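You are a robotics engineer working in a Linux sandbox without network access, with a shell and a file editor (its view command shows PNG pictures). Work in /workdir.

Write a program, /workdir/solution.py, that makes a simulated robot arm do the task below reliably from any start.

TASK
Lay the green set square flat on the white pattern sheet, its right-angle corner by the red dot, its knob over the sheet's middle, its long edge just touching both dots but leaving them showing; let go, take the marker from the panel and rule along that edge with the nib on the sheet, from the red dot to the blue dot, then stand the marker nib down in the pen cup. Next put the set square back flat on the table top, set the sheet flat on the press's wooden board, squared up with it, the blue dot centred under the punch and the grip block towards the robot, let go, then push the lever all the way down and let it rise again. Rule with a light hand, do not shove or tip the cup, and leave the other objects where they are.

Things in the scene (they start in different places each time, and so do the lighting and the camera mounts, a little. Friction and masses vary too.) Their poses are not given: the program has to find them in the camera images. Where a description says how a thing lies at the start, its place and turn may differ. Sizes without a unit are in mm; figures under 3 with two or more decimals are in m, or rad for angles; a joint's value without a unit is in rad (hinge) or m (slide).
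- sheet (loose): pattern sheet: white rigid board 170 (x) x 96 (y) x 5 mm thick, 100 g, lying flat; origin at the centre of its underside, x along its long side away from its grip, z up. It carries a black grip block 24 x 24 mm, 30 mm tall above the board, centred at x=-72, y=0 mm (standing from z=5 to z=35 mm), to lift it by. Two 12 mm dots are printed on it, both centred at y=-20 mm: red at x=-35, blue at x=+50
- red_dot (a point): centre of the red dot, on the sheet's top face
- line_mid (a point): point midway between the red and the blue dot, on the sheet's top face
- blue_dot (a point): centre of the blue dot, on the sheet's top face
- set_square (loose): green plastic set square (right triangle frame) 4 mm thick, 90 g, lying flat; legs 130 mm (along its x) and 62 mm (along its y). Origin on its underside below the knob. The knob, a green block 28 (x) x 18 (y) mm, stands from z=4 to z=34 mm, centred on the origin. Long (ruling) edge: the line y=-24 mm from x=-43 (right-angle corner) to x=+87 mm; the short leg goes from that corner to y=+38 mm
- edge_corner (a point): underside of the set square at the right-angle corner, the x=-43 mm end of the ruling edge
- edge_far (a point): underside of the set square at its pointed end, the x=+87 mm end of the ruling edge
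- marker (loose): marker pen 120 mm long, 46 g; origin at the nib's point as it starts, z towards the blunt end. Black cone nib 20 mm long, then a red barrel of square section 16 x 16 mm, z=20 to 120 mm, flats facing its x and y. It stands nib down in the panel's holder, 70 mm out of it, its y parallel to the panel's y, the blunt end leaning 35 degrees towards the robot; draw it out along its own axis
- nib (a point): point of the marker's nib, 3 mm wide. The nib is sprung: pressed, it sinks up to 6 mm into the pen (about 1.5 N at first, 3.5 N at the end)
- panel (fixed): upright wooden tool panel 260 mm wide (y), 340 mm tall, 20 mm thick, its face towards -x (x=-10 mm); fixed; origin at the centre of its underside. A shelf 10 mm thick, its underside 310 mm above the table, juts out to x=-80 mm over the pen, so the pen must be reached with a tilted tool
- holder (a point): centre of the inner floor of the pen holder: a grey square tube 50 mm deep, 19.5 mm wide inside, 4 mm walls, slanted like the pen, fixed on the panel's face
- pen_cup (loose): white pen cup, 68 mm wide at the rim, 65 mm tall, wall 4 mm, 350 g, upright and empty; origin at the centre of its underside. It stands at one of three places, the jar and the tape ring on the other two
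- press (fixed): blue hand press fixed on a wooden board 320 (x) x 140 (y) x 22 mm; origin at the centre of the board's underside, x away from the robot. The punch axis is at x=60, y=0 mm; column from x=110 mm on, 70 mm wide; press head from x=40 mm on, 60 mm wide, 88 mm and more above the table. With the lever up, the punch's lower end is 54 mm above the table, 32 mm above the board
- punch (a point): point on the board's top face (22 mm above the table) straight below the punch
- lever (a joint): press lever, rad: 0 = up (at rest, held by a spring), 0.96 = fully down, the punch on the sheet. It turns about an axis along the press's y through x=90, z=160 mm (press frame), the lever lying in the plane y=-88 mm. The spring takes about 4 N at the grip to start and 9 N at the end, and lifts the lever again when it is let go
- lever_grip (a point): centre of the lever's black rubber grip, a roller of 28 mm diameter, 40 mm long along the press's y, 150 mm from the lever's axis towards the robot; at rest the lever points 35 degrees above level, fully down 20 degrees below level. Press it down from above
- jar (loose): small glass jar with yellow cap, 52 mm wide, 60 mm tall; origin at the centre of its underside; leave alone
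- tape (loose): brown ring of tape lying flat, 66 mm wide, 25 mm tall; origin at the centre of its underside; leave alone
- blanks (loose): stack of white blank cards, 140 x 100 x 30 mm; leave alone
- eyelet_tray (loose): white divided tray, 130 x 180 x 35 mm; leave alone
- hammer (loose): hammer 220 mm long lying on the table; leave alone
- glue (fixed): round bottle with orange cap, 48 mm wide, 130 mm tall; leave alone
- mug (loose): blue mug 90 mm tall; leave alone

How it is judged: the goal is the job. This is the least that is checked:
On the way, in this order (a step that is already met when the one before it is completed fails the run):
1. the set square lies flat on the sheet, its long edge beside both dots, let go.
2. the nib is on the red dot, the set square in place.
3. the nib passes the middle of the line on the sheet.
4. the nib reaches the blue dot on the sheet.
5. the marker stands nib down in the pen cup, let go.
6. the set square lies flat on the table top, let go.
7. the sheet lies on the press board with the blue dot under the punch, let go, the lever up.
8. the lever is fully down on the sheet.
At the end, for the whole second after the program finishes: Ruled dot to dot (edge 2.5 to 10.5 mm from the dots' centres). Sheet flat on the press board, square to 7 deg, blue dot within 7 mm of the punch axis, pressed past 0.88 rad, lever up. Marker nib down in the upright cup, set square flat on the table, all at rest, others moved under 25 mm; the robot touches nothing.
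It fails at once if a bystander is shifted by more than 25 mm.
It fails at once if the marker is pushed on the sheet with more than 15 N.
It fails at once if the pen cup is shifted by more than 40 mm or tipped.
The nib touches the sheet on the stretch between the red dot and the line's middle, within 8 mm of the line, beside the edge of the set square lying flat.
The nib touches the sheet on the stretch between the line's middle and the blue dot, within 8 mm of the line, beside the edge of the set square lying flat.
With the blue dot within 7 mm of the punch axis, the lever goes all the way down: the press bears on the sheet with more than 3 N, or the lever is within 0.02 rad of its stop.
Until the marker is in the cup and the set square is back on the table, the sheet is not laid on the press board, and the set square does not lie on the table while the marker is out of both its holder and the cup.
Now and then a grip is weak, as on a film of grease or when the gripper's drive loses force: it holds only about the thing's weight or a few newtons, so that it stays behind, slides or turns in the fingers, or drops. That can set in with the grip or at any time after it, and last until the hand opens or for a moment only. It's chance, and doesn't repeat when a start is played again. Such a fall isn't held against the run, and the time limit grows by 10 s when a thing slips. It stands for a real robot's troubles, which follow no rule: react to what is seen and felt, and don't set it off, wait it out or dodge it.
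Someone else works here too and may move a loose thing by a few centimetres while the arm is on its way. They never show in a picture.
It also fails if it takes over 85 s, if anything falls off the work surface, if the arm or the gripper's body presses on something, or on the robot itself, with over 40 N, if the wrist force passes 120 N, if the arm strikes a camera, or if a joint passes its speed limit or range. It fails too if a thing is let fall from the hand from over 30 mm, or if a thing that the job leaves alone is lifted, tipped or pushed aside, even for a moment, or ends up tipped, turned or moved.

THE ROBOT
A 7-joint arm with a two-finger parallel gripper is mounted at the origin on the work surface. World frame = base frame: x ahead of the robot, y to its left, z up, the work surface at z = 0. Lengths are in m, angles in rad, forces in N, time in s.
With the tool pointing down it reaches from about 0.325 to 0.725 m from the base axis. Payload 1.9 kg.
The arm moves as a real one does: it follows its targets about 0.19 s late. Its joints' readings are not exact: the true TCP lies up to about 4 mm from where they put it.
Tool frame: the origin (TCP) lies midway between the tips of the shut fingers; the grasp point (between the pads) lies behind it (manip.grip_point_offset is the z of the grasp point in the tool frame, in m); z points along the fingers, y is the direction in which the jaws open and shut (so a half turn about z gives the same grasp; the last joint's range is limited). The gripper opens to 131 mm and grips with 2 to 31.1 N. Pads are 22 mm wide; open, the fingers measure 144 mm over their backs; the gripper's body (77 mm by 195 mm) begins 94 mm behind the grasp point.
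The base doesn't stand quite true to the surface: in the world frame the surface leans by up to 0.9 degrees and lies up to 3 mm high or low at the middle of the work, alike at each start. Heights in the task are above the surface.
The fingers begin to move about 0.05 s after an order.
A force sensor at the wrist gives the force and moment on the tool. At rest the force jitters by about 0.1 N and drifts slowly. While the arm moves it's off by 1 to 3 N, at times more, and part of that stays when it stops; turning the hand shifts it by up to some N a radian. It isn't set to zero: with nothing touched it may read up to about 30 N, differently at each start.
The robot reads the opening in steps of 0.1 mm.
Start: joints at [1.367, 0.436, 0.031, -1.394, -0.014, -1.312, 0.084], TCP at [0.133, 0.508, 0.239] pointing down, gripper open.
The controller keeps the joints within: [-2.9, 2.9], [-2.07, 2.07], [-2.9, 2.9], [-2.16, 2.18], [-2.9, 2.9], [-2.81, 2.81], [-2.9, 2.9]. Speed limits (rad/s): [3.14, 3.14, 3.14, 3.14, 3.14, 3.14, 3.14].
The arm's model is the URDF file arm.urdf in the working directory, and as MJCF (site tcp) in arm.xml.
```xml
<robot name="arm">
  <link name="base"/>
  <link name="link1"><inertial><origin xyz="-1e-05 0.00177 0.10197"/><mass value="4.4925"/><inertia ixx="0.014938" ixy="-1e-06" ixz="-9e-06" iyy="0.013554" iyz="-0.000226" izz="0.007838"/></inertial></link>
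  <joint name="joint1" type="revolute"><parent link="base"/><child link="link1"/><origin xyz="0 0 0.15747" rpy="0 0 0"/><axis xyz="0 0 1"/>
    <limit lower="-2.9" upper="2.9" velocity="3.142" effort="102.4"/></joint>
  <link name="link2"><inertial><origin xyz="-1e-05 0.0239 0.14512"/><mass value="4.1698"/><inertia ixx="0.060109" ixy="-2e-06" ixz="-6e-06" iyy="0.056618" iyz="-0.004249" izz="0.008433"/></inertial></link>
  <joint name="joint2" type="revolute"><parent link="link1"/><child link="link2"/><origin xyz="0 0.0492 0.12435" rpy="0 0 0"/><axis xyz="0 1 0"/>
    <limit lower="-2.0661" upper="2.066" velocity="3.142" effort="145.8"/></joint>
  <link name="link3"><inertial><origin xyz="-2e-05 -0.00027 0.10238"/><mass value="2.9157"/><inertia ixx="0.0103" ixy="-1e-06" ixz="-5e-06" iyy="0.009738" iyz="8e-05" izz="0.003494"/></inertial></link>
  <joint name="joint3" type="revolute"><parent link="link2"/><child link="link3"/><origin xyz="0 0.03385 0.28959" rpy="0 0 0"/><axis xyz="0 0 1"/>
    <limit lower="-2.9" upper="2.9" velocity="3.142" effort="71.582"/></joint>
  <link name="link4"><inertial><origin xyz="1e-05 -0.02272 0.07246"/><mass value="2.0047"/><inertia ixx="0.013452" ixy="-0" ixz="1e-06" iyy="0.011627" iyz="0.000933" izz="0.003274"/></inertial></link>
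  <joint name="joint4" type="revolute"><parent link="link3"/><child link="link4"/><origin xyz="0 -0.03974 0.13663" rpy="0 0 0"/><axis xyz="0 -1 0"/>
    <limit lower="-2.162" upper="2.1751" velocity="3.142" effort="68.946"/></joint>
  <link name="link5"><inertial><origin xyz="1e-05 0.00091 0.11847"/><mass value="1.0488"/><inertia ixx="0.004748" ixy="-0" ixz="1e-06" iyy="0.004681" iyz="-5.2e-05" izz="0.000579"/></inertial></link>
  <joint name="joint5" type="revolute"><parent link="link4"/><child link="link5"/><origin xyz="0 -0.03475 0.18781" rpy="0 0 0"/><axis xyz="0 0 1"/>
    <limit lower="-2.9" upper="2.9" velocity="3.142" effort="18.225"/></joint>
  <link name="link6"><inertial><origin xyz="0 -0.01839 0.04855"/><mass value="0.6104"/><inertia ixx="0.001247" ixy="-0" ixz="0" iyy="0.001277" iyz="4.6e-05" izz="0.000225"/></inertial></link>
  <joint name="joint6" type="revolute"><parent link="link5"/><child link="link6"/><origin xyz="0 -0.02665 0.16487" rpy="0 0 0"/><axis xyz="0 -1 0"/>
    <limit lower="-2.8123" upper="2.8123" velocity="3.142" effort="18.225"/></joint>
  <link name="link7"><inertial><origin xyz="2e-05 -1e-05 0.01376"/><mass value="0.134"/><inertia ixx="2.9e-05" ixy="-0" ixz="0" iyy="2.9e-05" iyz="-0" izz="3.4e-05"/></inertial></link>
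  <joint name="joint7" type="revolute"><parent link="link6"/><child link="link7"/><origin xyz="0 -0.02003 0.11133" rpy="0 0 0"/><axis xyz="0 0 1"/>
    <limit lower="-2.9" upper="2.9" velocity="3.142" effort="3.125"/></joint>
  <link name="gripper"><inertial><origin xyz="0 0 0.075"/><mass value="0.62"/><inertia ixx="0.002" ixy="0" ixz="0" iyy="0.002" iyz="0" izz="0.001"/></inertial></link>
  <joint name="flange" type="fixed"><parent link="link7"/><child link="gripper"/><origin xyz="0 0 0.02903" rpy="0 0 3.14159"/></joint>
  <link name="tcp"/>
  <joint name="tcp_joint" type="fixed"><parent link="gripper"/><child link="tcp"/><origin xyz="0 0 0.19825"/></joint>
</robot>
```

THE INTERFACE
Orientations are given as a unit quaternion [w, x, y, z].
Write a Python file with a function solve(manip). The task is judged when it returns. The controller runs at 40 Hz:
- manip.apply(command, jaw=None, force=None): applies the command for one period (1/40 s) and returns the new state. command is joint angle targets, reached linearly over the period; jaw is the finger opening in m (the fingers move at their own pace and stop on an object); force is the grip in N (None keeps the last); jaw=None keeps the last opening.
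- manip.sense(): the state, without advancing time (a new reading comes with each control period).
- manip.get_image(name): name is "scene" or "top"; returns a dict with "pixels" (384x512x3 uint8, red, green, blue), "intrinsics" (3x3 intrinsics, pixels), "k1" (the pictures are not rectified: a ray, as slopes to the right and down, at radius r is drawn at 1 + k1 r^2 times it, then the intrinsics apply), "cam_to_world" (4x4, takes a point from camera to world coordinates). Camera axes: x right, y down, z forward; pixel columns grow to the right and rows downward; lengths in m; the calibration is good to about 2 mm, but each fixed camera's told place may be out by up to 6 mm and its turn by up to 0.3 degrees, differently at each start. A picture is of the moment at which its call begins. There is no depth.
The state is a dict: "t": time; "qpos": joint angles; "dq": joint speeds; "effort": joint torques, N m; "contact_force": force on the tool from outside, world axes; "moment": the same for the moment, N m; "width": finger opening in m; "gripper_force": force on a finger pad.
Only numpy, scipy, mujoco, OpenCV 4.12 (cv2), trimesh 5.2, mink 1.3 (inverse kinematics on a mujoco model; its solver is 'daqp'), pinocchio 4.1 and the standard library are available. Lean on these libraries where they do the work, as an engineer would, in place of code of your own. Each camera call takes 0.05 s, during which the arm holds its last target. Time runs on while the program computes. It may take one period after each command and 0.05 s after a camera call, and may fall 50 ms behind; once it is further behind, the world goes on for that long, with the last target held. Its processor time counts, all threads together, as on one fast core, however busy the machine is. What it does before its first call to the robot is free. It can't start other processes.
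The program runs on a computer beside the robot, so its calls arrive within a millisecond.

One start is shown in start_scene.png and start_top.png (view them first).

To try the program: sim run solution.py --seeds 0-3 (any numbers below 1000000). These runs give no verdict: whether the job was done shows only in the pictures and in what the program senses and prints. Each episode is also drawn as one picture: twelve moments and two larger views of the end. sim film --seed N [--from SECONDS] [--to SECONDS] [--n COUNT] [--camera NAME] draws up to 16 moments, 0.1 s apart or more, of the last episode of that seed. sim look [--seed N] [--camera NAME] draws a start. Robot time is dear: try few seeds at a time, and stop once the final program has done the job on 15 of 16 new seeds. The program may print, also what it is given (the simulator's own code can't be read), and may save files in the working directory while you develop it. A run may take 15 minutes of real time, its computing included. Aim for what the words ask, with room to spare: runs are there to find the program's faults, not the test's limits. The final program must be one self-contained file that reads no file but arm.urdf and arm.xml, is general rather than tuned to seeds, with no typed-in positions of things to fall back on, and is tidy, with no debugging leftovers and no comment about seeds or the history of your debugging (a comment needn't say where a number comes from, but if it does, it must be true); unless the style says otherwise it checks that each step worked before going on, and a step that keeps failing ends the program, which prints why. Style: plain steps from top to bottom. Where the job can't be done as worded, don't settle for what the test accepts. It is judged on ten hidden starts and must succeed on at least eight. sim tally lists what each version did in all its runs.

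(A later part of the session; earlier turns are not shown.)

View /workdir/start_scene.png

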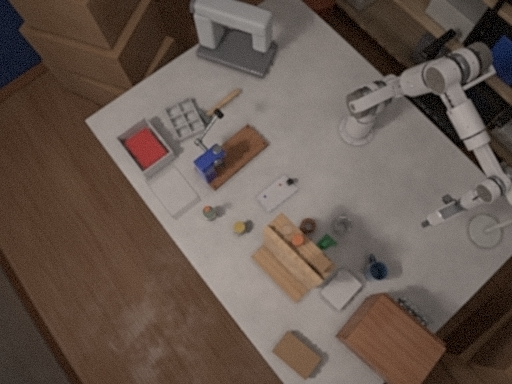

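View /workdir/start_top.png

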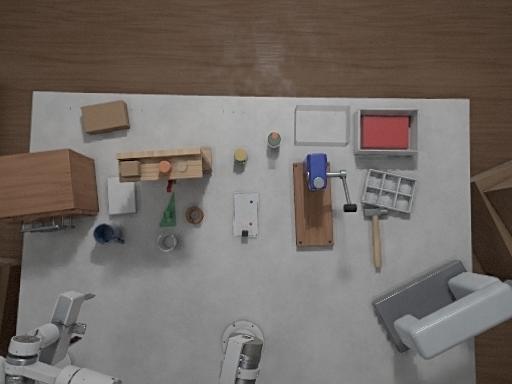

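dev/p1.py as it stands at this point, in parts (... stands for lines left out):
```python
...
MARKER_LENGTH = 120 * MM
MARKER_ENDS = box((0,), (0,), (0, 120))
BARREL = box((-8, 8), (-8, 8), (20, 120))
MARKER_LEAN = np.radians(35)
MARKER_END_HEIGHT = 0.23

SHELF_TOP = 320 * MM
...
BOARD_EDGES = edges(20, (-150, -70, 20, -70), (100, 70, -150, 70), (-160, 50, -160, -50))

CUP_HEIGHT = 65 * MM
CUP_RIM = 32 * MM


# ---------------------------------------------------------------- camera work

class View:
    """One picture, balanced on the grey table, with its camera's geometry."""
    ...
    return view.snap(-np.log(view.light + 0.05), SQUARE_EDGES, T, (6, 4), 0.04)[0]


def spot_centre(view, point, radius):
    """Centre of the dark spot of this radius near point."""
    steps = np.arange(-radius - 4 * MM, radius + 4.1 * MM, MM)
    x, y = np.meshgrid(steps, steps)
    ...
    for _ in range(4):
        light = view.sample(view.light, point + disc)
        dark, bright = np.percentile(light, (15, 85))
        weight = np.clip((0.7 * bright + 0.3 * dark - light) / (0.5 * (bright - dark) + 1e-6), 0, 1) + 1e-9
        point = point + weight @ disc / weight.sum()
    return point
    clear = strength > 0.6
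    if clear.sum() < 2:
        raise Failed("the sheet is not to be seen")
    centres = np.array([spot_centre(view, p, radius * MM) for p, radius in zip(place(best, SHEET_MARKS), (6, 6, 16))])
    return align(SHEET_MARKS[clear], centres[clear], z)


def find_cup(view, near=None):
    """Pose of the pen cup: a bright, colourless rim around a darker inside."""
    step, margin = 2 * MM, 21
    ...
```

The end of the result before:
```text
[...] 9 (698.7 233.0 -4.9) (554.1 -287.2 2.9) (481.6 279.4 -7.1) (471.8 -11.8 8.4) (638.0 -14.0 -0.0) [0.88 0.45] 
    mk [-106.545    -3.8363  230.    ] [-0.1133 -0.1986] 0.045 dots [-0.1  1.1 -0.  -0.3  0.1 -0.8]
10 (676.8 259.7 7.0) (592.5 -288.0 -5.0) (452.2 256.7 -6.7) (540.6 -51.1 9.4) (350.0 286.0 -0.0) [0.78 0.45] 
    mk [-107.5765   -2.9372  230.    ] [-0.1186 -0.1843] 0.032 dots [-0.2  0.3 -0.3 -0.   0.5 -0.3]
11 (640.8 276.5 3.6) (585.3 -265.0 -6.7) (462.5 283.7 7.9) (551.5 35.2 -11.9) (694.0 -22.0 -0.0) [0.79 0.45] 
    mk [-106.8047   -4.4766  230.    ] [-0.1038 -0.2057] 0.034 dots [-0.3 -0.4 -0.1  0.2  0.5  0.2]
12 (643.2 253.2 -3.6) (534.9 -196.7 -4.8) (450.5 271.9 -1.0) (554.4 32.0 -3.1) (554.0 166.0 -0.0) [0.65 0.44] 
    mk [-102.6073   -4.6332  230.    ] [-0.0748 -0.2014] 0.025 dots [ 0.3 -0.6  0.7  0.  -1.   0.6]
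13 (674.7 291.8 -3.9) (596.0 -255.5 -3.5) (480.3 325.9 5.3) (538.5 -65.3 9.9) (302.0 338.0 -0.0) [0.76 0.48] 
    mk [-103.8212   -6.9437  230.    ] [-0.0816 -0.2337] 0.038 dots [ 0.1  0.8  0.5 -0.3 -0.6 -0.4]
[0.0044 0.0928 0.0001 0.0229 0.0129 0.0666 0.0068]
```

View /workdir/dev/a.png

View /workdir/dev/b.png

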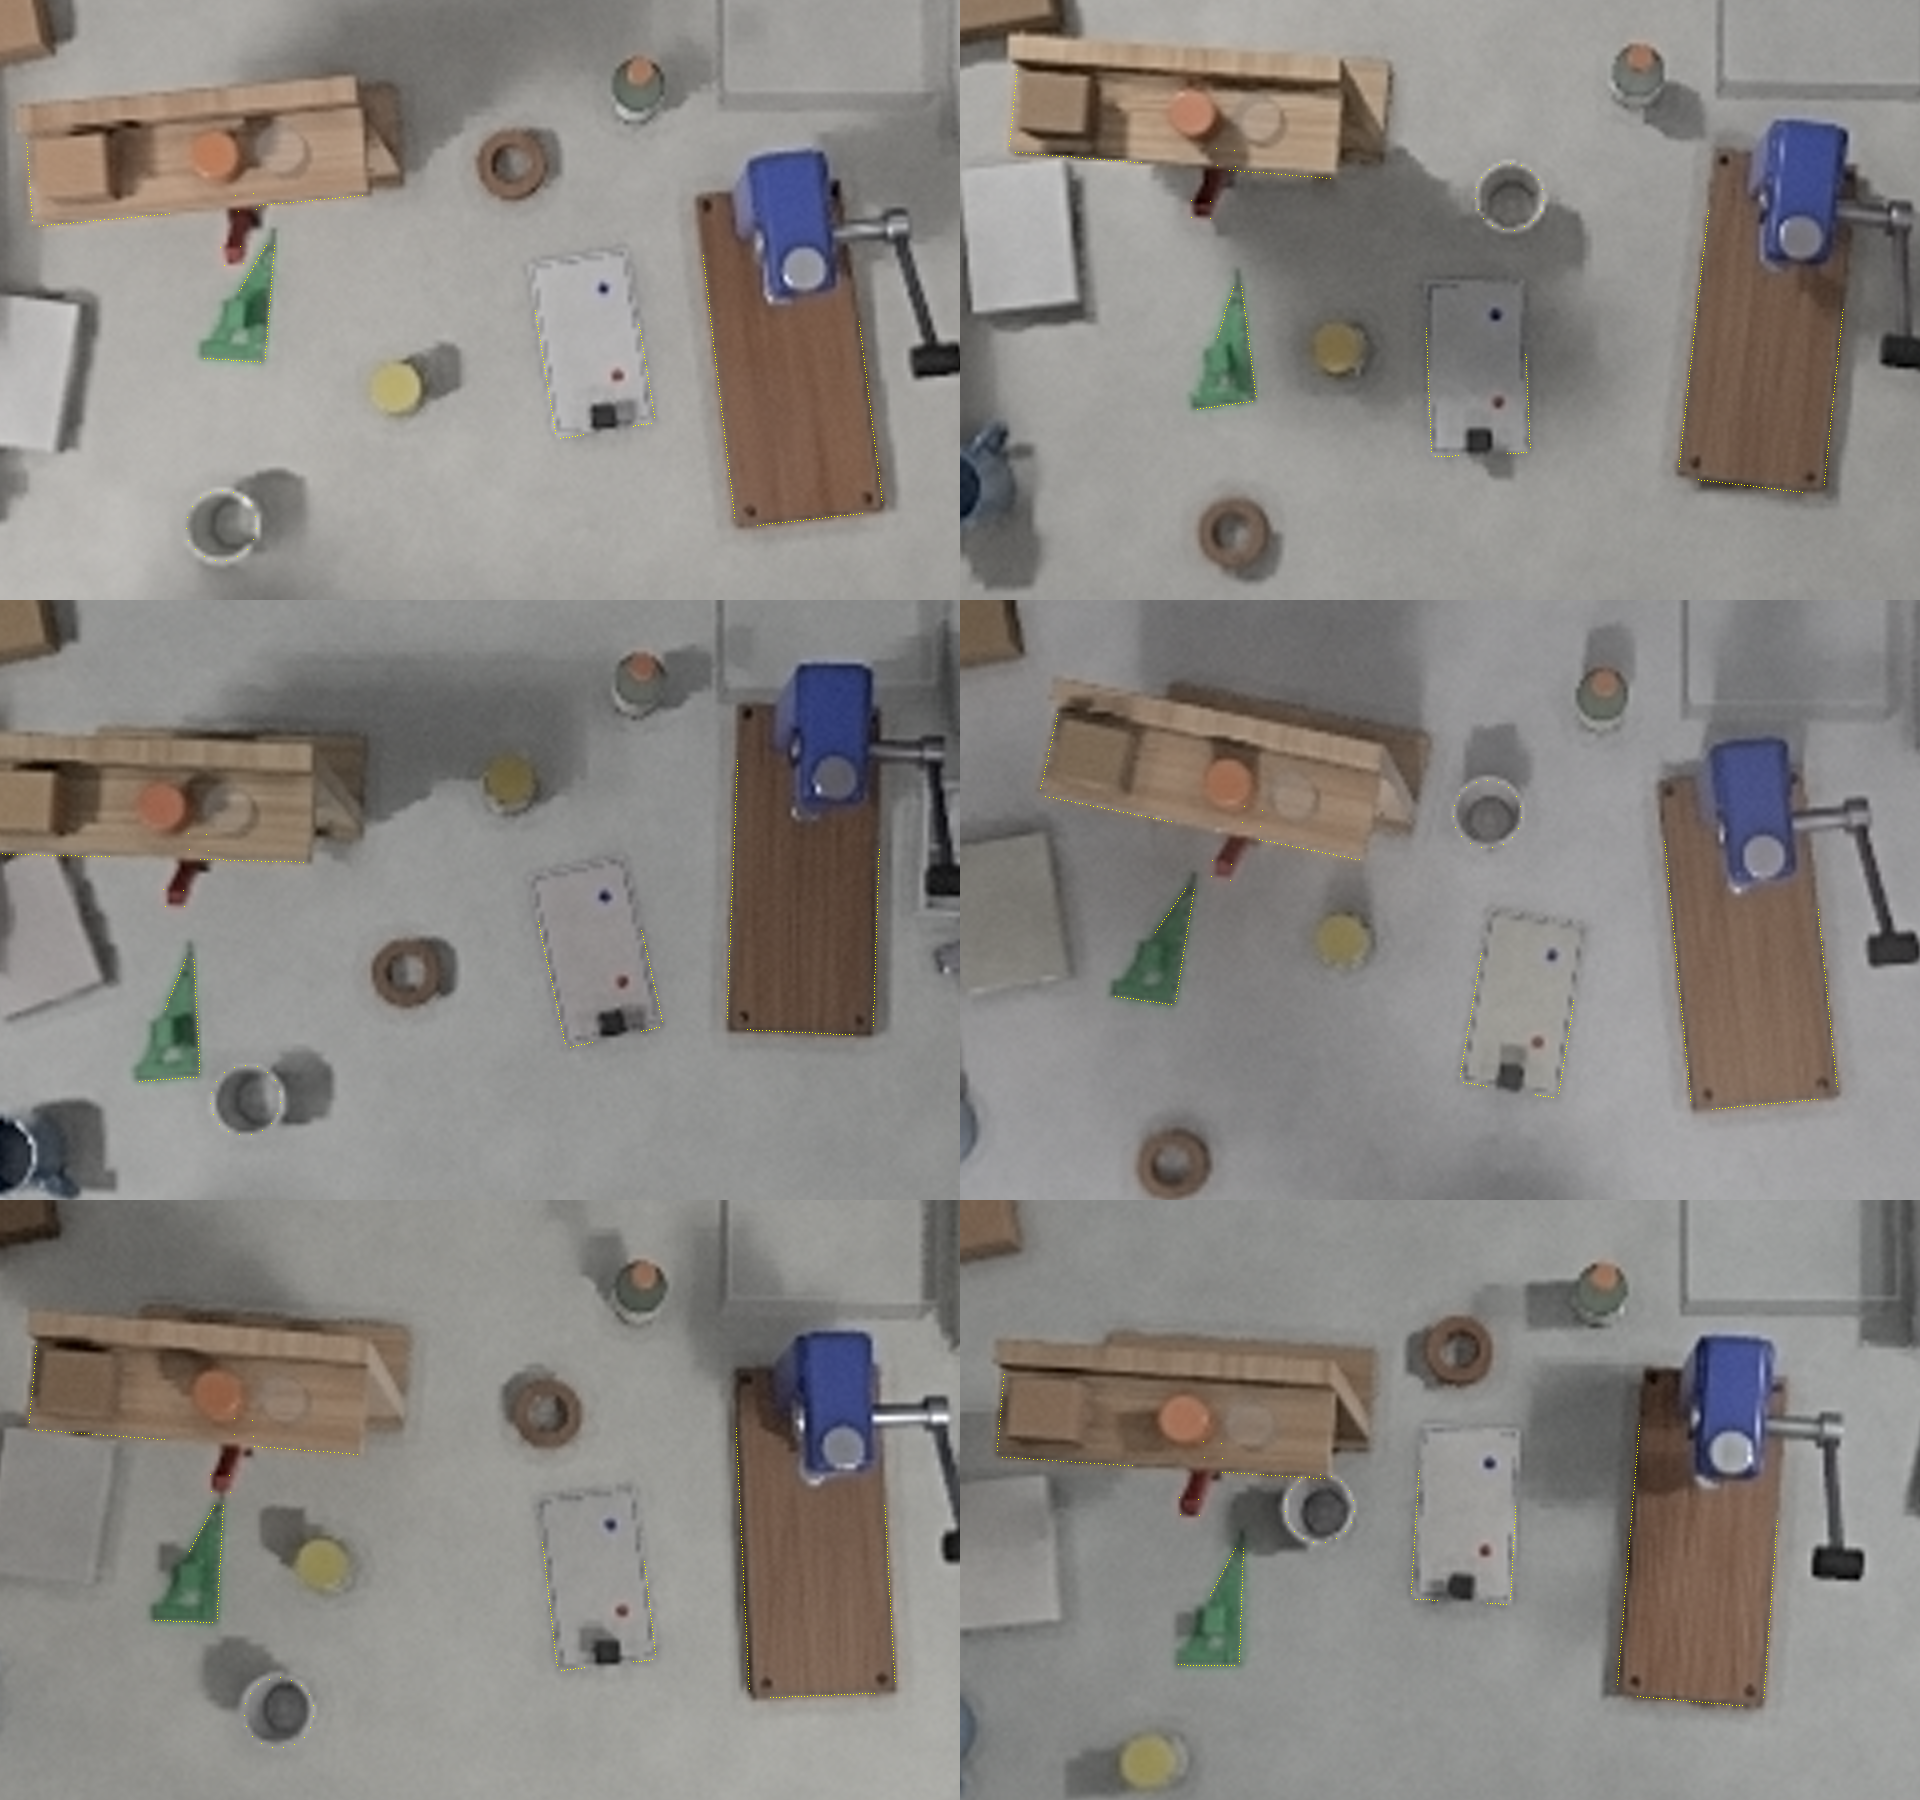

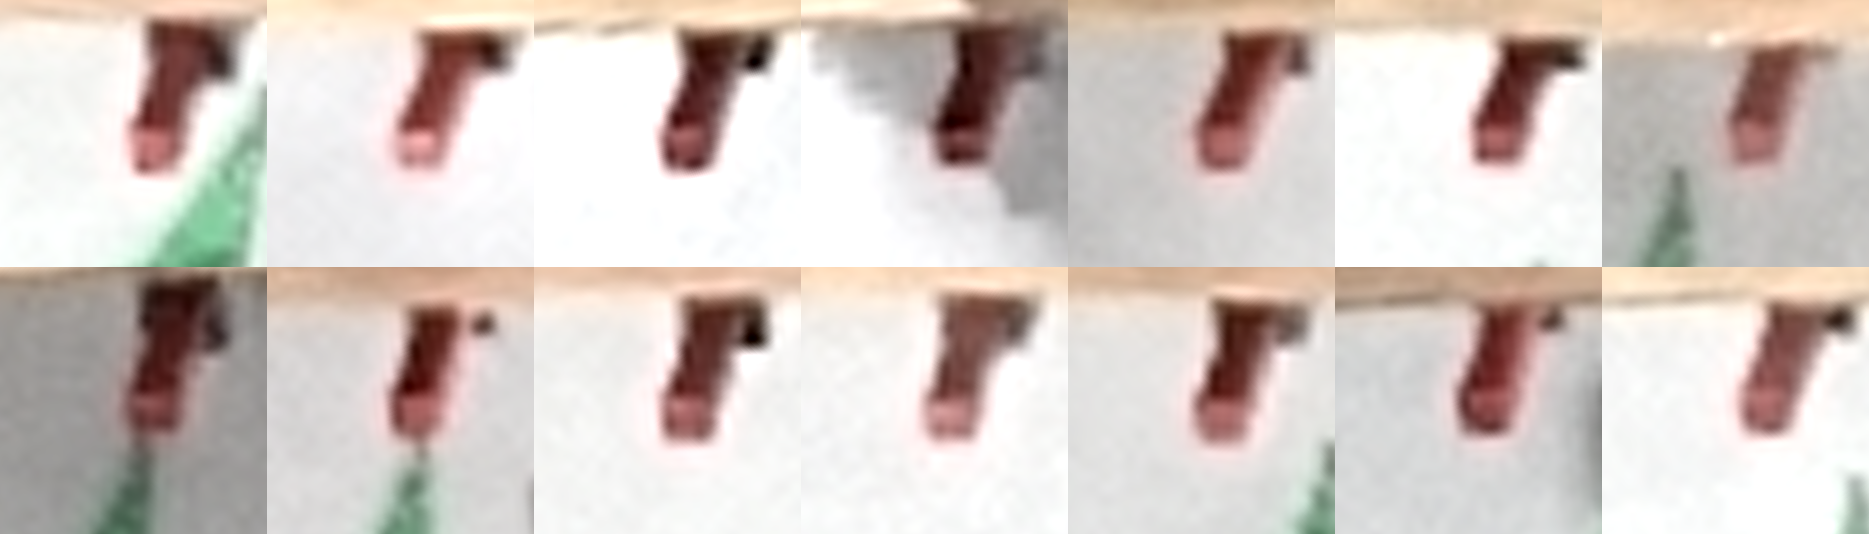

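```bash
cd /workdir/dev; python3 - <<'E'
s=open('p1.py').read()
s=s.replace("MARKER_LEAN = np.radians(35)\nMARKER_END_HEIGHT = 0.23","MARKER_LEAN = np.radians(35)\nMARKER_END_HEIGHT = 205 * MM  # of its blunt end while it stands in the holder")
s=s.replace("CUP_RIM = 32 * MM\n","""CUP_RIM = 32 * MM
CUP_FLOOR = 4 * MM

PALM = box((-26, 26), (-98, 98), (-165, -105))
""")
s=s.replace('''def spot_centre(view, point, radius):
    """Centre of the dark spot of this radius near point."""''','''def spot_centre(view, point, radius, level):
    """Centre of the spot near point that is darker than level (0: the spot, 1: its surround)."""''')
s=s.replace("np.clip((0.7 * bright + 0.3 * dark - light) / (0.5 * (bright - dark) + 1e-6), 0, 1) + 1e-9","np.clip(level - (light - dark) / (bright - dark + 1e-6), 0, 0.7 * level) + 1e-9")
s=s.replace("""    centres = np.array([spot_centre(view, p, radius * MM) for p, radius in zip(place(best, SHEET_MARKS), (6, 6, 16))])
""","""    red, blue, block = place(best, SHEET_MARKS)
    centres = np.array([spot_centre(view, red, 6 * MM, 0.6), spot_centre(view, blue, 6 * MM, 0.6),
                        spot_centre(view, block, 16 * MM, 0.35)])
""")
a=s.index("def find_cup"); 
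s=s[:a]+'''def find_cup(view, press):
    """Pose of the pen cup, on the sheet's side of the press: a bright, colourless rim."""
    step, margin = 2 * MM, 21
    grid = view.plane(CUP_HEIGHT, step)
    grid = grid[:, grid[0, :, 1] > press[1, 3]]
    light = view.sample(np.log(view.light + 0.05), grid)
    grey = view.sample(abs(view.tint(View.WARM)) + abs(view.tint(View.GREEN)) + view.hidden, grid) < 0.15

    def around(image, radius, angle):
        i, j = (margin + round(radius / step * f(angle)) for f in (np.cos, np.sin))
        return image[i:len(image) - 2 * margin + i, j:image.shape[1] - 2 * margin + j]

    score = 0
    angles = np.linspace(0, 2 * np.pi, 32, endpoint=False)
    for angle in angles:
        rim, inner, outer, floor = (around(light, CUP_RIM + d * MM, angle) for d in (0, -6, 6, -20))
        score = score + around(grey, CUP_RIM, angle) * around(grey, 12 * MM, angle) * (
            np.clip(rim - inner, -0.1, 0.1) + np.clip(rim - outer, -0.1, 0.1) + np.clip(rim - floor, -0.1, 0.1))
    score = cv2.GaussianBlur(score / (0.3 * len(angles)), (0, 0), 0.7)
    if score.max() < 0.42:
        raise Failed("the pen cup is not to be seen")
    return pose(*around(grid, 0, 0).reshape(-1, 3)[score.argmax(), :2])


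def find_bystanders(view):
    """Poses and boxes of the small coloured things: jar, tape ring, glue bottle and mug."""
    warm, red = view.tint(View.WARM), view.tint(View.RED)
    found = []
    for patch in view.blobs((warm > 0.2) & (red < 0.6 * warm) & (view.hidden == 0), 40 * MM, 20, 450):
        is_glue_cap = len(patch) < 80
        height = 130 if is_glue_cap else 60
        centre = view.point(view.pixel(patch.mean(0)), (130 if is_glue_cap else 40) * MM)
        if not is_glue_cap or view.sample(warm, centre) > 0.35:
            found.append((pose(*centre[:2]), box((-30, 30), (-30, 30), (0, height))))
    for patch in view.blobs((view.tint(View.BLUE) > 0.15) & (view.hidden == 0), 60 * MM, 200, 900):
        if view.sample(red, patch).mean() < 0.03:
            found.append((pose(*patch.mean(0)[:2]), box((-55, 55), (-55, 55), (0, 90))))
    return found


def fit_marker(views, moved, count, stiffness=0.0):
    """Fit the marker's red barrel; moved gives its pose for count parameters. Returns pose and misfit."""
    near = place(moved(np.zeros(count)), BARREL)
    residuals = [view.mismatch(View.RED, [BARREL], near) for view in views]
    T = moved(fit(lambda p: np.concatenate([r(moved(p)) for r in residuals] + [stiffness * p]), count))
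    return T, np.mean([np.sum(r(T) ** 2) for r in residuals])


def red_patches(view, z):
    red = view.tint(View.RED)
    return view.blobs((red > 0.17) & (red > 0.7 * view.tint(View.WARM)) & (view.hidden == 0), z, 24, 400)


def find_marker_in_holder(view, panel):
    """Pose of the marker from the part that shows in front of the shelf; None if it is not there."""
    for patch in red_patches(view, MARKER_END_HEIGHT):
        local = place(np.linalg.inv(panel), patch)
        x, y, z = local[local[:, 0] < local[:, 0].min() + 14 * MM].mean(0)
        if abs(y) < 15 * MM and -125 * MM < x < -92 * MM:
            return fit_marker([view], lambda p: panel @ pose(x + p[0] * MM, y + p[1] * MM, z, pitch=-MARKER_LEAN)
                              @ pose(z=-MARKER_LENGTH), 2)[0]
    return None


def find_marker_in_cup(view, cup):
    """Pose of the marker standing in the cup and leaning on its rim; None if it is not there."""
    def leaning(heading, lean):
        nib = CUP_RIM - 2 * MM - 8 * MM / np.cos(lean) - (CUP_HEIGHT - CUP_FLOOR) * np.tan(lean)
        return cup @ pose(yaw=heading) @ pose(nib, 0, CUP_FLOOR, pitch=lean)

    for patch in red_patches(view, CUP_HEIGHT):
        spokes = (patch - cup[:3, 3])[:, :2]
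        if np.linalg.norm(spokes, axis=1).min() < CUP_RIM - 8 * MM:
            residual = view.mismatch(View.RED, [BARREL], patch)
            heading = min(np.arange(0, 2 * np.pi, np.pi / 8), key=lambda h: np.linalg.norm(residual(leaning(h, 0.45))))
            return fit_marker([view], lambda p: leaning(heading + p[0] / 40, 0.45 + p[1] / 60), 2)[0]
    return None


def find_marker_lying(view):
    """Pose of the marker lying on a flat, with its x pointing down."""
    patches = red_patches(view, 8 * MM)
    if not patches:
        raise Failed("the marker is not to be seen")
    centre, heading = long_axis(patches[0])
    middle = pose(z=-70 * MM)
    T = fit_marker([view], lambda p: pose(*centre, heading) @ pose(p[0] * MM, p[1] * MM, 0, p[2] / 50, np.pi / 2)
                   @ middle, 3)[0]
    other_way = T @ np.linalg.inv(middle) @ pose(roll=np.pi) @ middle
    cone = box((0,), (0,), (9, 12, 15))
    return min((T, other_way), key=lambda M: view.sample(view.light, place(M, cone)).mean())


def find_fingertips(view, tool):
    """Where the picture shows the shut, leaning fingers, less where the joints put them."""
    front = place(tool, (11 * MM, 0, 0))
    frame = pose(*front, yaw_of(tool))
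    along, across = np.arange(-40, 24, 0.5) * MM, np.arange(-32, 32.1, 0.5) * MM
    x, y = np.meshgrid(along, across, indexing="ij")
    light = view.sample(np.log(view.light + 0.05), place(frame, np.dstack([x, y, 0 * x])))
    bar = cv2.morphologyEx(light, cv2.MORPH_BLACKHAT, np.ones((1, 41), np.uint8))
    strength = cv2.blur(bar, (15, 1))[:, 30:-30]
    column = strength.sum(0).argmax()
    profile = strength[:, column]
    if profile.max() < 0.25:
        return None
    tip = np.flatnonzero(profile > 0.4 * profile.max())[-1]
    if not 24 < tip < len(along) - 4:
        return None
    section = bar[tip - 20:tip - 2].mean(0)
    weight = np.clip(section / section.max() - 0.25, 0, 0.5) * (abs(across - across[column + 30]) < 10 * MM)
    return place(frame, (along[tip], weight @ across / weight.sum(), 0)) - front
'''
open('p1.py','w').write(s)
E
cat > p2.py <<'E'


# ---------------------------------------------------------------- the arm

DOWN = pose(roll=np.pi)
HAND_POINTS = np.vstack([box((-25, 0, 25), np.linspace(-98, 98, 11), (-105, -135, -165)),
                         box((-11, 11), (-28, 0, 28), (0, -35, -70)),
                         box((-55,), (-14, 14), (-135, -165, -195))])


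class Arm:
    """Movement, grip and touch. Poses are those of the tool."""

    SPEED, ACCELERATION = 0.6, 2.0
    TURN_SPEED, TURN_ACCELERATION = 1.8, 6.0
    JOINT_SPEED = 2.2
    GRIP_FORCE = 30.0
    BUMP_FORCE = 30.0

    def __init__(self, manip):
        self.manip = manip
        self.model = mujoco.MjModel.from_xml_path("arm.xml")
        self.joints = mink.Configuration(self.model)
        self.reach = mink.FrameTask("tcp", "site", position_cost=1.0, orientation_cost=0.5)
        self.posture = mink.PostureTask(self.model, cost=[0, 0, 0.01, 0, 0.004, 0, 0])
        self.posture.set_target(np.zeros(7))
        self.limits = [mink.ConfigurationLimit(self.model, min_distance_from_limits=0.02)]
        self.state = manip.sense()
        self.command = np.array(self.state["qpos"])
        self.goal = self.forward(self.command)
        self.forces = [self.state["contact_force"]]
        self.held = None  # pose of the held thing in the tool frame
        self.held_width = 0.0

    def forward(self, q):
        self.joints.update(q)
        return self.joints.get_transform_frame_to_world("tcp", "site").as_matrix()

    def inverse(self, T, q, rounds):
        self.joints.update(q)
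        self.reach.set_target(mink.SE3.from_matrix(T))
        for _ in range(rounds):
            step = mink.solve_ik(self.joints, [self.reach, self.posture], 1.0, "daqp", 1e-4, limits=self.limits)
            self.joints.integrate_inplace(step, 0.4 / max(0.4, abs(step).max()))
        return self.joints.q.copy()

    @property
    def tool(self):
        return self.forward(self.state["qpos"])

    def force(self, readings=1):
        return np.mean(self.forces[-readings:], axis=0)

    def grasp_pose(self, thing, point, lean):
        """The tool's pose that has point between the pads and leans back towards the thing's -x."""
        return thing @ pose(*point, pitch=-lean) @ DOWN @ pose(z=-self.manip.grip_point_offset)

    def spheres(self, q):
        """The tool's pose, and centres and radii of spheres that wrap the arm from hand to shoulder."""
        tool = self.forward(q)
        shoulder, elbow, wrist = (self.joints.data.body(f"link{k}") for k in (2, 4, 6))
        axis = wrist.xmat.reshape(3, 3)[:, 1]
        limbs = [(place(tool, (0, 0, -0.17)), place(tool, (0, 0, -0.34)), 0.038, 7),
                 (wrist.xpos, wrist.xpos + 0.045 * axis, 0.045, 3),
                 (wrist.xpos + 0.027 * axis, elbow.xpos, 0.055, 9),
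                 (elbow.xpos, shoulder.xpos, 0.095, 6)]
        return (tool, np.vstack([np.linspace(a, b, n) for a, b, _, n in limbs]),
                np.concatenate([[radius] * n for _, _, radius, n in limbs]))

    def route(self, start, waypoints, pace=1.0, every=1):
        """Poses, one for every so many periods, along straight stretches with rounded corners."""
        stretches, end, last = [], 0.0, 0.0
        for A, B in zip([start, *waypoints], waypoints):
            shift = B[:3, 3] - A[:3, 3]
            turn = Rotation.from_matrix(B[:3, :3] @ A[:3, :3].T).as_rotvec()
            length, angle = np.linalg.norm(shift), np.linalg.norm(turn)
            if length + angle > 1e-5 or not stretches:
                time = max(1.875 * length / self.SPEED, np.sqrt(5.8 * length / self.ACCELERATION), 0.1,
                           1.875 * angle / self.TURN_SPEED, np.sqrt(5.8 * angle / self.TURN_ACCELERATION)) / pace
                begin = end - 0.5 * min(time, last)
                stretches.append((begin, time, shift, turn))
                end, last = begin + time, time
        clock = np.linspace(0, end, int(np.ceil(end / PERIOD / every)) + 1)[1:, None]
        poses = np.tile(start, (len(clock), 1, 1))
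        for begin, time, shift, turn in stretches:
            u = np.clip((clock - begin) / time, 0, 1)
            share = u ** 3 * (10 - 15 * u + 6 * u ** 2)
            poses[:, :3, 3] += share * shift
            poses[:, :3, :3] = Rotation.from_rotvec(share * turn).as_matrix() @ poses[:, :3, :3]
        return poses

    def clearance(self, poses, obstacles, load=(), rounds=12):
        """Least distance of arm, hand and load (points in the tool frame) from the obstacles' boxes."""
        carried = np.vstack([HAND_POINTS, np.reshape(load, (-1, 3))])
        q, centres, radii = self.command, [], []
        for T in poses:
            q = self.inverse(T, q, rounds)
            tool, centre, radius = self.spheres(q)
            if gap(tool, T, PALM) > 1.5 * MM:
                return -1.0
            centres += [centre, place(T, carried)]
            radii += [radius, np.zeros(len(carried))]
        return distance(np.vstack(centres), obstacles, np.concatenate(radii))

    def step(self, T=None, **grip):
        """One control period towards T, or more if a joint would have to turn too fast."""
        target = self.command
        if T is not None:
            self.goal, target = T, self.inverse(T, self.command, 2)
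        count = max(1, int(np.ceil(abs(target - self.command).max() / (self.JOINT_SPEED * PERIOD))))
        for command in np.linspace(self.command, target, count + 1)[1:]:
            self.state = self.manip.apply(command, **grip)
            self.forces = self.forces[-20:] + [self.state["contact_force"]]
        self.command = target
        if self.held is not None and self.state["width"] < self.held_width - 5 * MM:
            self.held = None
            raise Failed("it slipped out of the fingers")

    def wait(self, time):
        for _ in range(round(time / PERIOD)):
            self.step()

    def settle(self, within=0.7 * MM):
        for _ in range(40):
            if gap(self.tool, self.goal, MARKER_ENDS) < within:
                return
            self.step()

    def halt(self):
        """Cancel the part of the movement that the lagging arm has not made yet."""
        self.command = np.array(self.state["qpos"])
        self.goal = self.tool

    def move(self, *waypoints, pace=1.0, bump=BUMP_FORCE):
        before = self.force(4)
        for T in self.route(self.goal, waypoints, pace):
            self.step(T)
            if np.linalg.norm(self.force(2) - before) > bump:
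                self.halt()
                raise Failed("the hand met something on its way")

    def travel(self, goal, obstacles, load=(), then=()):
        """Move to goal, rising or drawing back towards the base as the obstacles demand, then on."""
        height = max(self.goal[2, 3], goal[2, 3])
        detours = [(0, 0), (0, 0.05), (0.05, 0), (0.05, 0.05), (0, 0.1), (0.1, 0.05), (0.1, 0.12), (0.16, 0.16)]
        ways = [[goal]] + [[shifted(T, -back, 0, height + up - T[2, 3]) for T in (self.goal, goal)] + [goal]
                           for back, up in detours]
        ends = self.clearance([self.goal, goal], obstacles, load)
        way = choose(ways, lambda way: self.clearance(self.route(self.goal, way, every=4), obstacles, load, 3),
                     "no clear way for the arm", enough=np.clip(ends - 2 * MM, -0.03, 15 * MM),
                     least=np.clip(ends - 6 * MM, -0.04, 3 * MM))
        self.move(*way, *then)

    def touch_down(self, depth, force, speed=0.012):
        """Lower the tool until something carries the given force; False if nothing does within depth."""
        self.settle(1.2 * MM)
        self.wait(0.1)
        start, free = self.goal, self.force(5)[2]
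        for sunk in np.arange(0, depth + 0.2 * speed, speed * PERIOD):
            self.step(shifted(start, z=-min(sunk, depth)))
            if self.force(2)[2] - free > force:
                self.step(shifted(start, z=self.tool[2, 3] - start[2, 3]))
                return True
        return False

    def open(self, width, wait=True):
        self.held = None
        self.step(jaw=width, force=self.GRIP_FORCE)
        for _ in range(40 * wait):
            if abs(self.state["width"] - width) < 6 * MM:
                break
            self.step()

    def grip(self, thing, width):
        """Shut the fingers on a thing of this width and note how it sits in the hand."""
        self.step(jaw=0.0, force=self.GRIP_FORCE)
        widths = [np.inf] * 5
        while len(widths) < 60 and abs(self.state["width"] - widths[-5]) > 0.25 * MM:
            widths.append(self.state["width"])
            self.step()
        if abs(self.state["width"] - width) > 2.5 * MM:
            raise Failed(f"the fingers shut to {self.state['width'] / MM:.1f} mm, not {width / MM:.0f} mm")
        self.held, self.held_width = relative(self.goal, thing), width


def distance(points, obstacles, radii=0.0):
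    """Least distance of points, or spheres, from boxes given as (pose, corners); negative inside."""
    least = 1.0
    for T, corners in obstacles:
        local = (points - T[:3, 3]) @ T[:3, :3]
        beyond = np.maximum(corners.min(0) - local, local - corners.max(0))
        apart = np.linalg.norm(np.maximum(beyond, 0), axis=1) + np.minimum(beyond.max(1), 0)
        least = min(least, (apart - radii).min())
    return least


def choose(options, room, complaint, enough=15 * MM, least=2 * MM):
    """The first option with enough room, or else the one with the most."""
    best, most = None, least
    for option in options:
        space = room(option)
        if space >= enough:
            return option
        if space > most:
            best, most = option, space
    if best is None:
        raise Failed(complaint)
    return best


# ---------------------------------------------------------------- the bench

class Bench:
    """What is known about the things on the table, and the means to look again."""

    def __init__(self, arm):
        self.arm = arm
        self.shift = {"top": np.zeros(3), "scene": np.zeros(3)}  # corrections to the cameras' told places
        self.panel = self.press = self.cup = self.sheet = self.square = self.square_home = self.marker = None
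        self.show_pose = None  # where the hand shows its fingers, or the marker, to the cameras
        self.bystanders = []

    def look(self, camera="top"):
        """A new picture, with the parts marked that the arm and the shelf hide."""
        tool, centres, radii = self.arm.spheres(self.arm.manip.sense()["qpos"])
        view = View(self.arm.manip.get_image(camera), self.shift[camera])
        view.hide(place(tool, PALM))
        sizes = radii * view.K[0, 0] / np.linalg.norm(centres - view.camera[:3, 3], axis=1)
        for (u, v), size in zip(view.pixel(centres), sizes):
            cv2.circle(view.hidden, (round(u), round(v)), round(size), 1.0, -1)
        if self.panel is not None:
            view.hide(place(self.panel, box((-86, 14), (-134, 134), (310, 340))))
            view.hide(place(self.panel, box((-20, 100), (-140, 140), (0, 200))))
        return view

    def correct(self, shift):
        """Move the top camera, and all that it has located, by shift."""
        self.shift["top"] = self.shift["top"] + shift
        for name in ("panel", "press", "cup", "sheet", "square", "square_home", "marker"):
            setattr(self, name, shifted(getattr(self, name), *shift))
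        self.bystanders = [(shifted(T, *shift), corners) for T, corners in self.bystanders]

    def obstacles(self, *ignore):
        boxes = {"panel": [(self.panel, box((-10, 40), (-130, 130), (0, 340))),
                           (self.panel, box((-10, 95), (-135, 135), (0, 130))),
                           (self.panel, box((-80, 10), (-130, 130), (305, 340))),
                           (self.panel, box((-75, 0), (-90, 125), (320, 385))),
                           (self.panel, box((-78, 0), (-15, 15), (90, 160)))],
                 "press": [(self.press, box((-160, 160), (-70, 70), (0, 22))),
                           (self.press, box((35, 165), (-36, 36), (54, 225))),
                           (self.press, box((75, 105), (-102, 0), (145, 175)))],
                 "lever": [(self.press @ pose(0.09, -0.088, 0.16, pitch=LEVER_REST),
                            box((-165, 0), (-20, 20), (-14, 14)))],
                 "cup": [(self.cup @ pose(yaw=yaw), box((-32, 32), (-16, 16), (0, 65)))
                         for yaw in np.radians((0, 60, 120))],
                 "marker": [] if self.marker is None else [(self.marker, box((-10, 10), (-10, 10), (0, 120)))],
                 "sheet": [(self.sheet, box((-84, -60), (-12, 12), (0, 35)))],
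                 "square": [(self.square, SQUARE_PARTS[-1])],
                 "bystanders": self.bystanders}
        return [item for name, items in boxes.items() if name not in ignore for item in items]

    def stand_back(self):
        """Take the hand to the robot's side of the work, out of the top camera's way."""
        arm = self.arm
        load = () if arm.held is None else place(arm.held, MARKER_AXIS)
        arm.travel(pose(0.31, np.clip(arm.goal[1, 3], -0.2, 0.08), 0.2) @ DOWN, self.obstacles(), load)
        arm.settle(25 * MM)
        return self.look()


# ---------------------------------------------------------------- the steps

KNOB = np.array([0, 0, 23]) * MM  # where the pads take each thing, in its own frame
BLOCK = np.array([-71, 0, 22]) * MM
BARREL_GRIP = np.array([0, 0, 104]) * MM
SQUARE_ON_SHEET = pose(0, 10 * MM, SHEET_TOP)  # puts the ruling edge on the rims of both dots
SQUARE_POINTS = np.vstack(SQUARE_PARTS[:3] + [SQUARE_EDGES[0][::6]])
SHEET_POINTS = box(np.linspace(-85, 85, 8), np.linspace(-48, 48, 5), (0,))
SHEET_ON_PRESS = pose(10 * MM, 20 * MM, BOARD_TOP)  # puts the blue dot under the punch
MARKER_AXIS = box((0,), (0,), np.linspace(0, 100, 6))
LEVER_REST = np.radians(35)
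LEVER_TRAVEL = 0.96


def survey(arm, bench):
    """Find everything while the arm is still out of the way."""
    bench.press, bench.panel = find_fixtures(bench.look())
    view = bench.look()
    bench.sheet = find_sheet(view, 0)
    bench.square = bench.square_home = find_square(view, 0)
    bench.cup = find_cup(view, bench.press)
    bench.bystanders = find_bystanders(view)
    bench.marker = find_marker_in_holder(view, bench.panel)
    if bench.marker is None:
        raise Failed("the marker is not to be seen in its holder")


def match_camera_to_arm(arm, bench):
    """Show the shut fingers to the top camera, against a plain background, and remove its offset."""
    view = bench.look()
    busy = cv2.morphologyEx(np.log(view.light + 0.05), cv2.MORPH_GRADIENT, None) + abs(view.tint(View.WARM))
    backdrop = box(np.arange(-20, 70, 4), np.arange(-32, 33, 4), (0,))
    spots = [pose(x, y, 0.19, pitch=-0.6) @ DOWN for x in (0.55, 0.58, 0.61) for y in np.arange(-0.14, 0.13, 0.02)]
    spots.sort(key=lambda T: np.mean(view.sample(busy + view.hidden, T[:3, 3] + backdrop) ** 2))
    obstacles = bench.obstacles()
    bench.show_pose = choose(spots, lambda T: arm.clearance([T], obstacles, MARKER_AXIS), "no room to show the fingers",
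                             enough=25 * MM)
    arm.open(0.0, wait=False)
    arm.travel(shifted(bench.show_pose, 10 * MM, 10 * MM), obstacles)
    arm.settle(10 * MM)
    offsets = []
    for share in (0.8, 0.6, 0.4, 0.2, 0):
        arm.step(shifted(bench.show_pose, share * 10 * MM, share * 10 * MM))
        offsets.append(find_fingertips(bench.look(), arm.tool))
    dbg('tips', [o is not None and (o[:2] * 1e3).round(1) for o in offsets], bench.show_pose)
    offsets = np.array([offset for offset in offsets if offset is not None])
    if len(offsets) < 3 or np.median(abs(offsets - np.median(offsets, axis=0)), axis=0).max() > 1.5 * MM:
        raise Failed("the fingertips are not to be made out")
    bench.correct(-np.median(offsets, axis=0))


def pick_up(arm, bench, name, grasp, width, find_again):
    """Grip the set square or the sheet, after a last look at it from just above."""
    thing = getattr(bench, name)
    arm.open(width + 26 * MM, wait=False)
    arm.travel(shifted(grasp, z=70 * MM), bench.obstacles(), then=[shifted(grasp, z=36 * MM)])
    arm.settle(12 * MM)
    again = find_again(bench.look())
    dbg('again', relative(thing, again))
    if gap(thing, again, box((0, 40), (-10,), (0,))) > 6 * MM:
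        raise Failed(f"the {name} has been moved")
    arm.move(grasp, pace=0.6, bump=8.0)
    arm.settle(1.5 * MM)
    arm.grip(thing, width)


def set_down(arm, width):
    """Lower the held thing until it rests, let go and lift the fingers clear."""
    rested = arm.touch_down(14 * MM, 2.5)
    dbg('down', arm.tool @ arm.held)
    arm.open(width + 22 * MM)
    arm.move(shifted(arm.goal, z=45 * MM))
    if not rested:
        raise Failed("nothing was felt on setting it down")


def locate_square(view, bench):
    """Find the sheet and the set square, which lies on the sheet or on the table."""
    bench.sheet = find_sheet(view, 0)
    bench.square = find_square(view, 0)
    x, y, _ = relative(bench.sheet, bench.square)[:3, 3]
    if abs(x) < 85 * MM and abs(y) < 48 * MM:
        bench.square = find_square(view, SHEET_TOP, shifted(bench.square, z=SHEET_TOP))


def take_square(arm, bench, targets):
    """Grip the set square's knob so that it can be laid at one of the targets; returns that target."""
    obstacles = bench.obstacles("square")
    knob = pose(yaw=np.pi * (abs(yaw_of(bench.square)) > 2.2))

    def room(option):
        target, lean = option
        ends = [arm.grasp_pose(T @ knob, KNOB, lean) for T in (bench.square, target)]
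        return arm.clearance([shifted(T, -4 * MM, 0, z) for T in ends for z in (70 * MM, -3 * MM)], obstacles)

    target, lean = choose(itertools.product(targets, (0.25, 0.17, 0.35, 0.08, 0.45, 0.0, -0.15)), room,
                          "no room for the hand at the set square", enough=10 * MM)
    pick_up(arm, bench, "square", arm.grasp_pose(bench.square @ knob, KNOB, lean), 18 * MM,
            lambda view: find_square(view, bench.square[2, 3], bench.square))
    arm.move(shifted(arm.goal, z=30 * MM))
    return target


def carry_square(arm, bench, target):
    """Bring the held set square to just above target."""
    hand = target @ np.linalg.inv(arm.held)
    arm.travel(shifted(hand, z=45 * MM), bench.obstacles("square"), place(arm.held, SQUARE_POINTS),
               then=[shifted(hand, z=6 * MM)])


def dots_from_edge(bench):
    """The dots' places along the ruling edge, from the knob, and their distances from that edge."""
    dots = place(relative(bench.square, bench.sheet), [RED_DOT, BLUE_DOT])
    return dots[:, 0], -24 * MM - dots[:, 1]


def check_square_on_sheet(view, bench):
    locate_square(view, bench)
    along, apart = dots_from_edge(bench)
    dbg('dots', along * 1e3, apart * 1e3, bench.sheet, bench.square)
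    if abs(apart - 6 * MM).max() > 2.3 * MM or abs(along[0] - RED_DOT[0]) > 6 * MM:
        raise Failed(f"the edge lies {apart[0] / MM:.1f} and {apart[1] / MM:.1f} mm from the dots' centres")


def lay_square_on_sheet(arm, bench):
    take_square(arm, bench, [bench.sheet @ SQUARE_ON_SHEET])
    bench.sheet = find_sheet(bench.look(), 0)
    dbg('sheet', bench.sheet)
    carry_square(arm, bench, bench.sheet @ SQUARE_ON_SHEET)
    set_down(arm, 18 * MM)
    check_square_on_sheet(bench.stand_back(), bench)


def take_marker(arm, bench):
    marker = find_marker_in_holder(bench.look(), bench.panel)
    dbg('marker', relative(bench.panel, marker @ pose(z=.12)))
    obstacles = bench.obstacles("marker")

    def hand(lean, drawn):
        return arm.grasp_pose(marker @ pose(z=drawn), BARREL_GRIP, lean)

    lean = choose((0.2, 0.1, 0.0, -0.1), lambda lean: arm.clearance([hand(lean, 70 * MM), hand(lean, 0)], obstacles),
                  "no room for the hand at the marker", enough=8 * MM)
    arm.open(44 * MM, wait=False)
    arm.travel(hand(lean, 55 * MM), bench.obstacles())
    arm.move(hand(lean, 0), pace=0.7, bump=10.0)
    arm.settle()
    free = arm.force(4)
    arm.grip(marker, 16 * MM)
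    dbg('gripped', lean, (arm.force(3) - free) @ marker[:3, :3])
    # Draw it along its axis, giving way to any sideways push from the holder.
    start, give = arm.goal, np.zeros(3)
    for drawn in 66 * MM * np.linspace(0, 1, 48) ** 2:
        push = (arm.force(2) - free) @ marker[:3, :3]
        if np.linalg.norm(push) > 30:
            raise Failed("the marker is stuck in its holder")
        give[:2] += 0.03 * MM * (push - np.clip(push, -1.5, 1.5))[:2]
        arm.step(shifted(start, *marker[:3, :3] @ (give + (0, 0, drawn))))
    dbg('give', give * 1e3)
    bench.marker = None


def measure_marker_in_hand(arm, bench):
    arm.travel(bench.show_pose, bench.obstacles(), place(arm.held, MARKER_AXIS))
    arm.settle(2 * MM)
    views = [bench.look()]
    bench.look("scene")
    tool = arm.tool
    pivot = pose(*BARREL_GRIP)
    seen, misfit = fit_marker(views, lambda p: tool @ arm.held @ pivot @ pose(p[0] * MM, p[1] * MM) @ np.linalg.inv(pivot), 2)
    dbg('inhand', relative(tool @ arm.held, seen), misfit)


def rule_line(arm, bench):
    measure_marker_in_hand(arm, bench)
    along, apart = dots_from_edge(bench)
    start, end = (bench.square @ pose(x, -29.5 * MM) @ np.linalg.inv(arm.held) for x in along + (-1 * MM, 1 * MM))
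    arm.travel(shifted(start, z=50 * MM), bench.obstacles(), place(arm.held, MARKER_AXIS), then=[shifted(start, z=12 * MM)])
    arm.settle()
    bench.look("scene")
    arm.wait(0.1)
    free = arm.force(4)
    if not arm.touch_down(24 * MM, 1.0):
        raise Failed("the nib did not meet the sheet")
    dbg('nib', arm.tool @ arm.held)
    height = arm.goal[2, 3] - start[2, 3] - 2 * MM
    arm.move(shifted(start, z=height))
    arm.wait(0.3)
    for i, T in enumerate(arm.route(arm.goal, [shifted(end, z=height)], pace=0.2)):
        arm.step(T)
        if i % 10 == 0: dbg('  f', arm.force(5) - free)
    arm.settle()
    arm.wait(0.1)
    arm.move(shifted(arm.goal, z=50 * MM))


def stand_marker_in_cup(arm, bench):
    view = bench.stand_back()
    check_square_on_sheet(view, bench)
    bench.cup = find_cup(view, bench.press)
    # It is leant away from the sheet, where the hand still has work to do.
    x, y, _ = relative(bench.sheet, bench.cup)[:3, 3]
    away = yaw_of(bench.sheet) + np.arctan2(y, x - np.clip(x, -0.1, 0))
    hands = []
    for heading in away + np.radians((0, 45, -45, 90, -90, 180)):
        leaning = bench.cup @ pose(z=CUP_FLOOR, yaw=heading) @ pose(-4 * MM, pitch=0.25)
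        turned = [leaning @ pose(yaw=k * np.pi / 2) @ np.linalg.inv(arm.held) for k in range(4)]
        hands += sorted((T for T in turned if abs(yaw_of(T)) < 2), key=lambda T: abs(yaw_of(T)))
    obstacles = bench.obstacles()
    hand = choose(hands, lambda T: arm.clearance([shifted(T, z=85 * MM), shifted(T, z=-8 * MM)], obstacles),
                  "no room for the hand at the pen cup")
    dbg('cup', bench.cup, hand)
    arm.travel(shifted(hand, z=85 * MM), obstacles, place(arm.held, MARKER_AXIS))
    arm.settle(5 * MM)
    bench.look(); bench.look("scene")
    arm.move(shifted(hand, z=12 * MM), pace=0.7, bump=8.0)
    if not arm.touch_down(24 * MM, 1.0, speed=0.018):
        raise Failed("the nib did not meet the cup's floor")
    dbg('cupfloor', arm.tool @ arm.held)
    arm.open(40 * MM)
    arm.move(arm.goal @ pose(z=-50 * MM))
    bench.marker = find_marker_in_cup(bench.stand_back(), bench.cup)
    if bench.marker is None:
        raise Failed("the marker is not in the cup")
    dbg('incup', relative(bench.cup, bench.marker))


def return_square_to_table(arm, bench):
    view = bench.look()
    locate_square(view, bench)
    bench.bystanders = find_bystanders(view)
    occupied = bench.obstacles("square") + [(bench.sheet, box((-85, 85), (-48, 48), (0, 5)))]
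    offsets = sorted(box(range(-90, 61, 30), range(-150, 31, 30), (0,)), key=np.linalg.norm)
    spots = (shifted(bench.square_home, *offset) for offset in offsets)
    target = take_square(arm, bench, (T for T in spots if distance(place(T, SQUARE_POINTS), occupied) > 12 * MM))
    carry_square(arm, bench, target)
    set_down(arm, 18 * MM)
    bench.square = target
    locate_square(bench.stand_back(), bench)
    dbg('back', relative(target, bench.square))
    if gap(bench.square, target, SQUARE_CORNERS) > 10 * MM:
        raise Failed("the set square does not lie where it was put")


def lay_sheet_in_press(arm, bench):
    target = bench.press @ SHEET_ON_PRESS
    obstacles = bench.obstacles("sheet")
    lean = choose((0.2, 0.1, 0.0, -0.1, -0.2),
                  lambda lean: arm.clearance([shifted(arm.grasp_pose(T, BLOCK, lean), -4 * MM)
                                              for T in (bench.sheet, target @ pose(-30 * MM), target)], obstacles),
                  "no room for the hand at the sheet", enough=8 * MM)
    pick_up(arm, bench, "sheet", arm.grasp_pose(bench.sheet, BLOCK, lean), 24 * MM, lambda view: find_sheet(view, 0))
    arm.move(shifted(arm.goal, z=BOARD_TOP + 14 * MM))
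    hand = target @ np.linalg.inv(arm.held)
    arm.travel(shifted(hand, z=14 * MM), obstacles, place(arm.held, SHEET_POINTS), then=[shifted(hand, z=6 * MM)])
    arm.settle(); bench.look()
    set_down(arm, 24 * MM)
    bench.sheet = target
    view = bench.stand_back()
    bench.sheet, support = view.snap(-view.tint(View.WARM), SHEET_EDGES, target, (10, 8), 0.015)
    dbg('onpress', relative(target, bench.sheet), support)
    dbg('onpress', relative(target, find_sheet(view, BOARD_TOP)))


def work_lever(arm, bench):
    def hand(angle):
        grip = place(bench.press @ pose(0.09, -0.088, 0.16, pitch=LEVER_REST - angle), (-0.15, 0, 0))
        return pose(*grip + (0, 0, 14 * MM), yaw_of(bench.press)) @ DOWN

    arm.open(0.0, wait=False)
    arm.travel(shifted(hand(0), z=30 * MM), bench.obstacles(), then=[shifted(hand(0), z=8 * MM)])
    arm.settle(2 * MM)
    free = arm.force(4)
    for i, angle in enumerate(np.concatenate([np.linspace(-0.05, 0.86, 70), np.linspace(0.86, 1.04, 80)])):
        arm.step(hand(angle))
        if i % 8 == 0: dbg('  lever', angle, arm.force(2) - free)
        if arm.force(2)[2] - free[2] > 17:
            break
    arm.wait(0.4)
    dbg('bottom', angle, relative(hand(LEVER_TRAVEL), arm.tool), arm.force(4) - free)
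    for angle in np.linspace(angle, -0.05, 55):
        arm.step(hand(angle))
    arm.move(shifted(arm.goal, z=40 * MM))
    bench.stand_back()


def attempt(step, arm, bench):
    dbg('==', step.__name__)
    step(arm, bench)


def solve(manip):
    arm = Arm(manip)
    bench = Bench(arm)
    try:
        attempt(survey, arm, bench)
        attempt(match_camera_to_arm, arm, bench)
        attempt(lay_square_on_sheet, arm, bench)
        attempt(take_marker, arm, bench)
        attempt(rule_line, arm, bench)
        attempt(stand_marker_in_cup, arm, bench)
        attempt(return_square_to_table, arm, bench)
        attempt(lay_sheet_in_press, arm, bench)
        attempt(work_lever, arm, bench)
    except Failed as reason:
        print(f"Stopped: {reason}")
    else:
        print("Done.")
E
cat > rec.py <<'E'


# ---- development recorder
import pickle
np.set_printoptions(precision=2, suppress=True, linewidth=170)
class _Rec:
    def __init__(s, m): s.m=m; s.log=[]; s.ims=[]; s.grip_point_offset=m.grip_point_offset; s.notes=[]
    def apply(s, q, **k):
        r=s.m.apply(q, **k); s.log.append((np.array(q), k, r)); return r
    def sense(s): return s.m.sense()
    def get_image(s, n):
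        st=s.m.sense(); im=s.m.get_image(n); s.ims.append((n, st, im)); return im
def _f(a):
    if isinstance(a, np.ndarray) and a.shape==(4,4):
        return '<%.1f %.1f %.1f | %.1f %.1f %.1f>' % (*a[:3,3]*1e3, *Rotation.from_matrix(a[:3,:3]).as_euler('ZYX', degrees=True))
    return '%.3f' % a if isinstance(a, float) else str(a)
def dbg(*a):
    t=_R.m.sense()['t']; _R.notes.append((t,a)); print('%.2f' % t, *map(_f, a))
_solve=solve
def solve(manip):
    global _R
    _R=_Rec(manip)
    try: _solve(_R)
    finally:
        n=int(abs(_R.ims[0][2]['cam_to_world'][0,3])*1e8)
        pickle.dump((_R.log,_R.ims,_R.notes), open('/workdir/dev/rec_%d.pkl'%n,'wb')); print('saved', n)
E
cat > go.sh <<'E'
#!/bin/bash
cd /workdir; cat dev/p1.py dev/p2.py dev/rec.py ${2:+dev/$2} > dev/trial.py
sim run dev/trial.py --seeds $1 | tee dev/out.txt
awk '/^seed/{s=$2; sub(":","",s)} /saved/{print "mv dev/rec_"$2".pkl dev/r"s".pkl"}' dev/out.txt | sh
E
chmod +x go.sh; ./go.sh 1
```

```text
seed 1: ran (3.82 s, 0.09 s of it while the program computed)
  peaks (forces smoothed over 0.04 s; joint_speed as a share of its limit): {'wrist_N': 0.66, 'joint_speed': 0.35}
  printed:
    0.00 == survey
    0.19 == match_camera_to_arm
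    2.52 tips [False, False, False, False, False] <550.0 100.0 190.0 | 0.0 -34.4 180.0>
    Stopped: the fingertips are not to be made out
    saved 39986721
seed 1 drawn, picture: /workdir/pics/film_16_1.png
1 run
```

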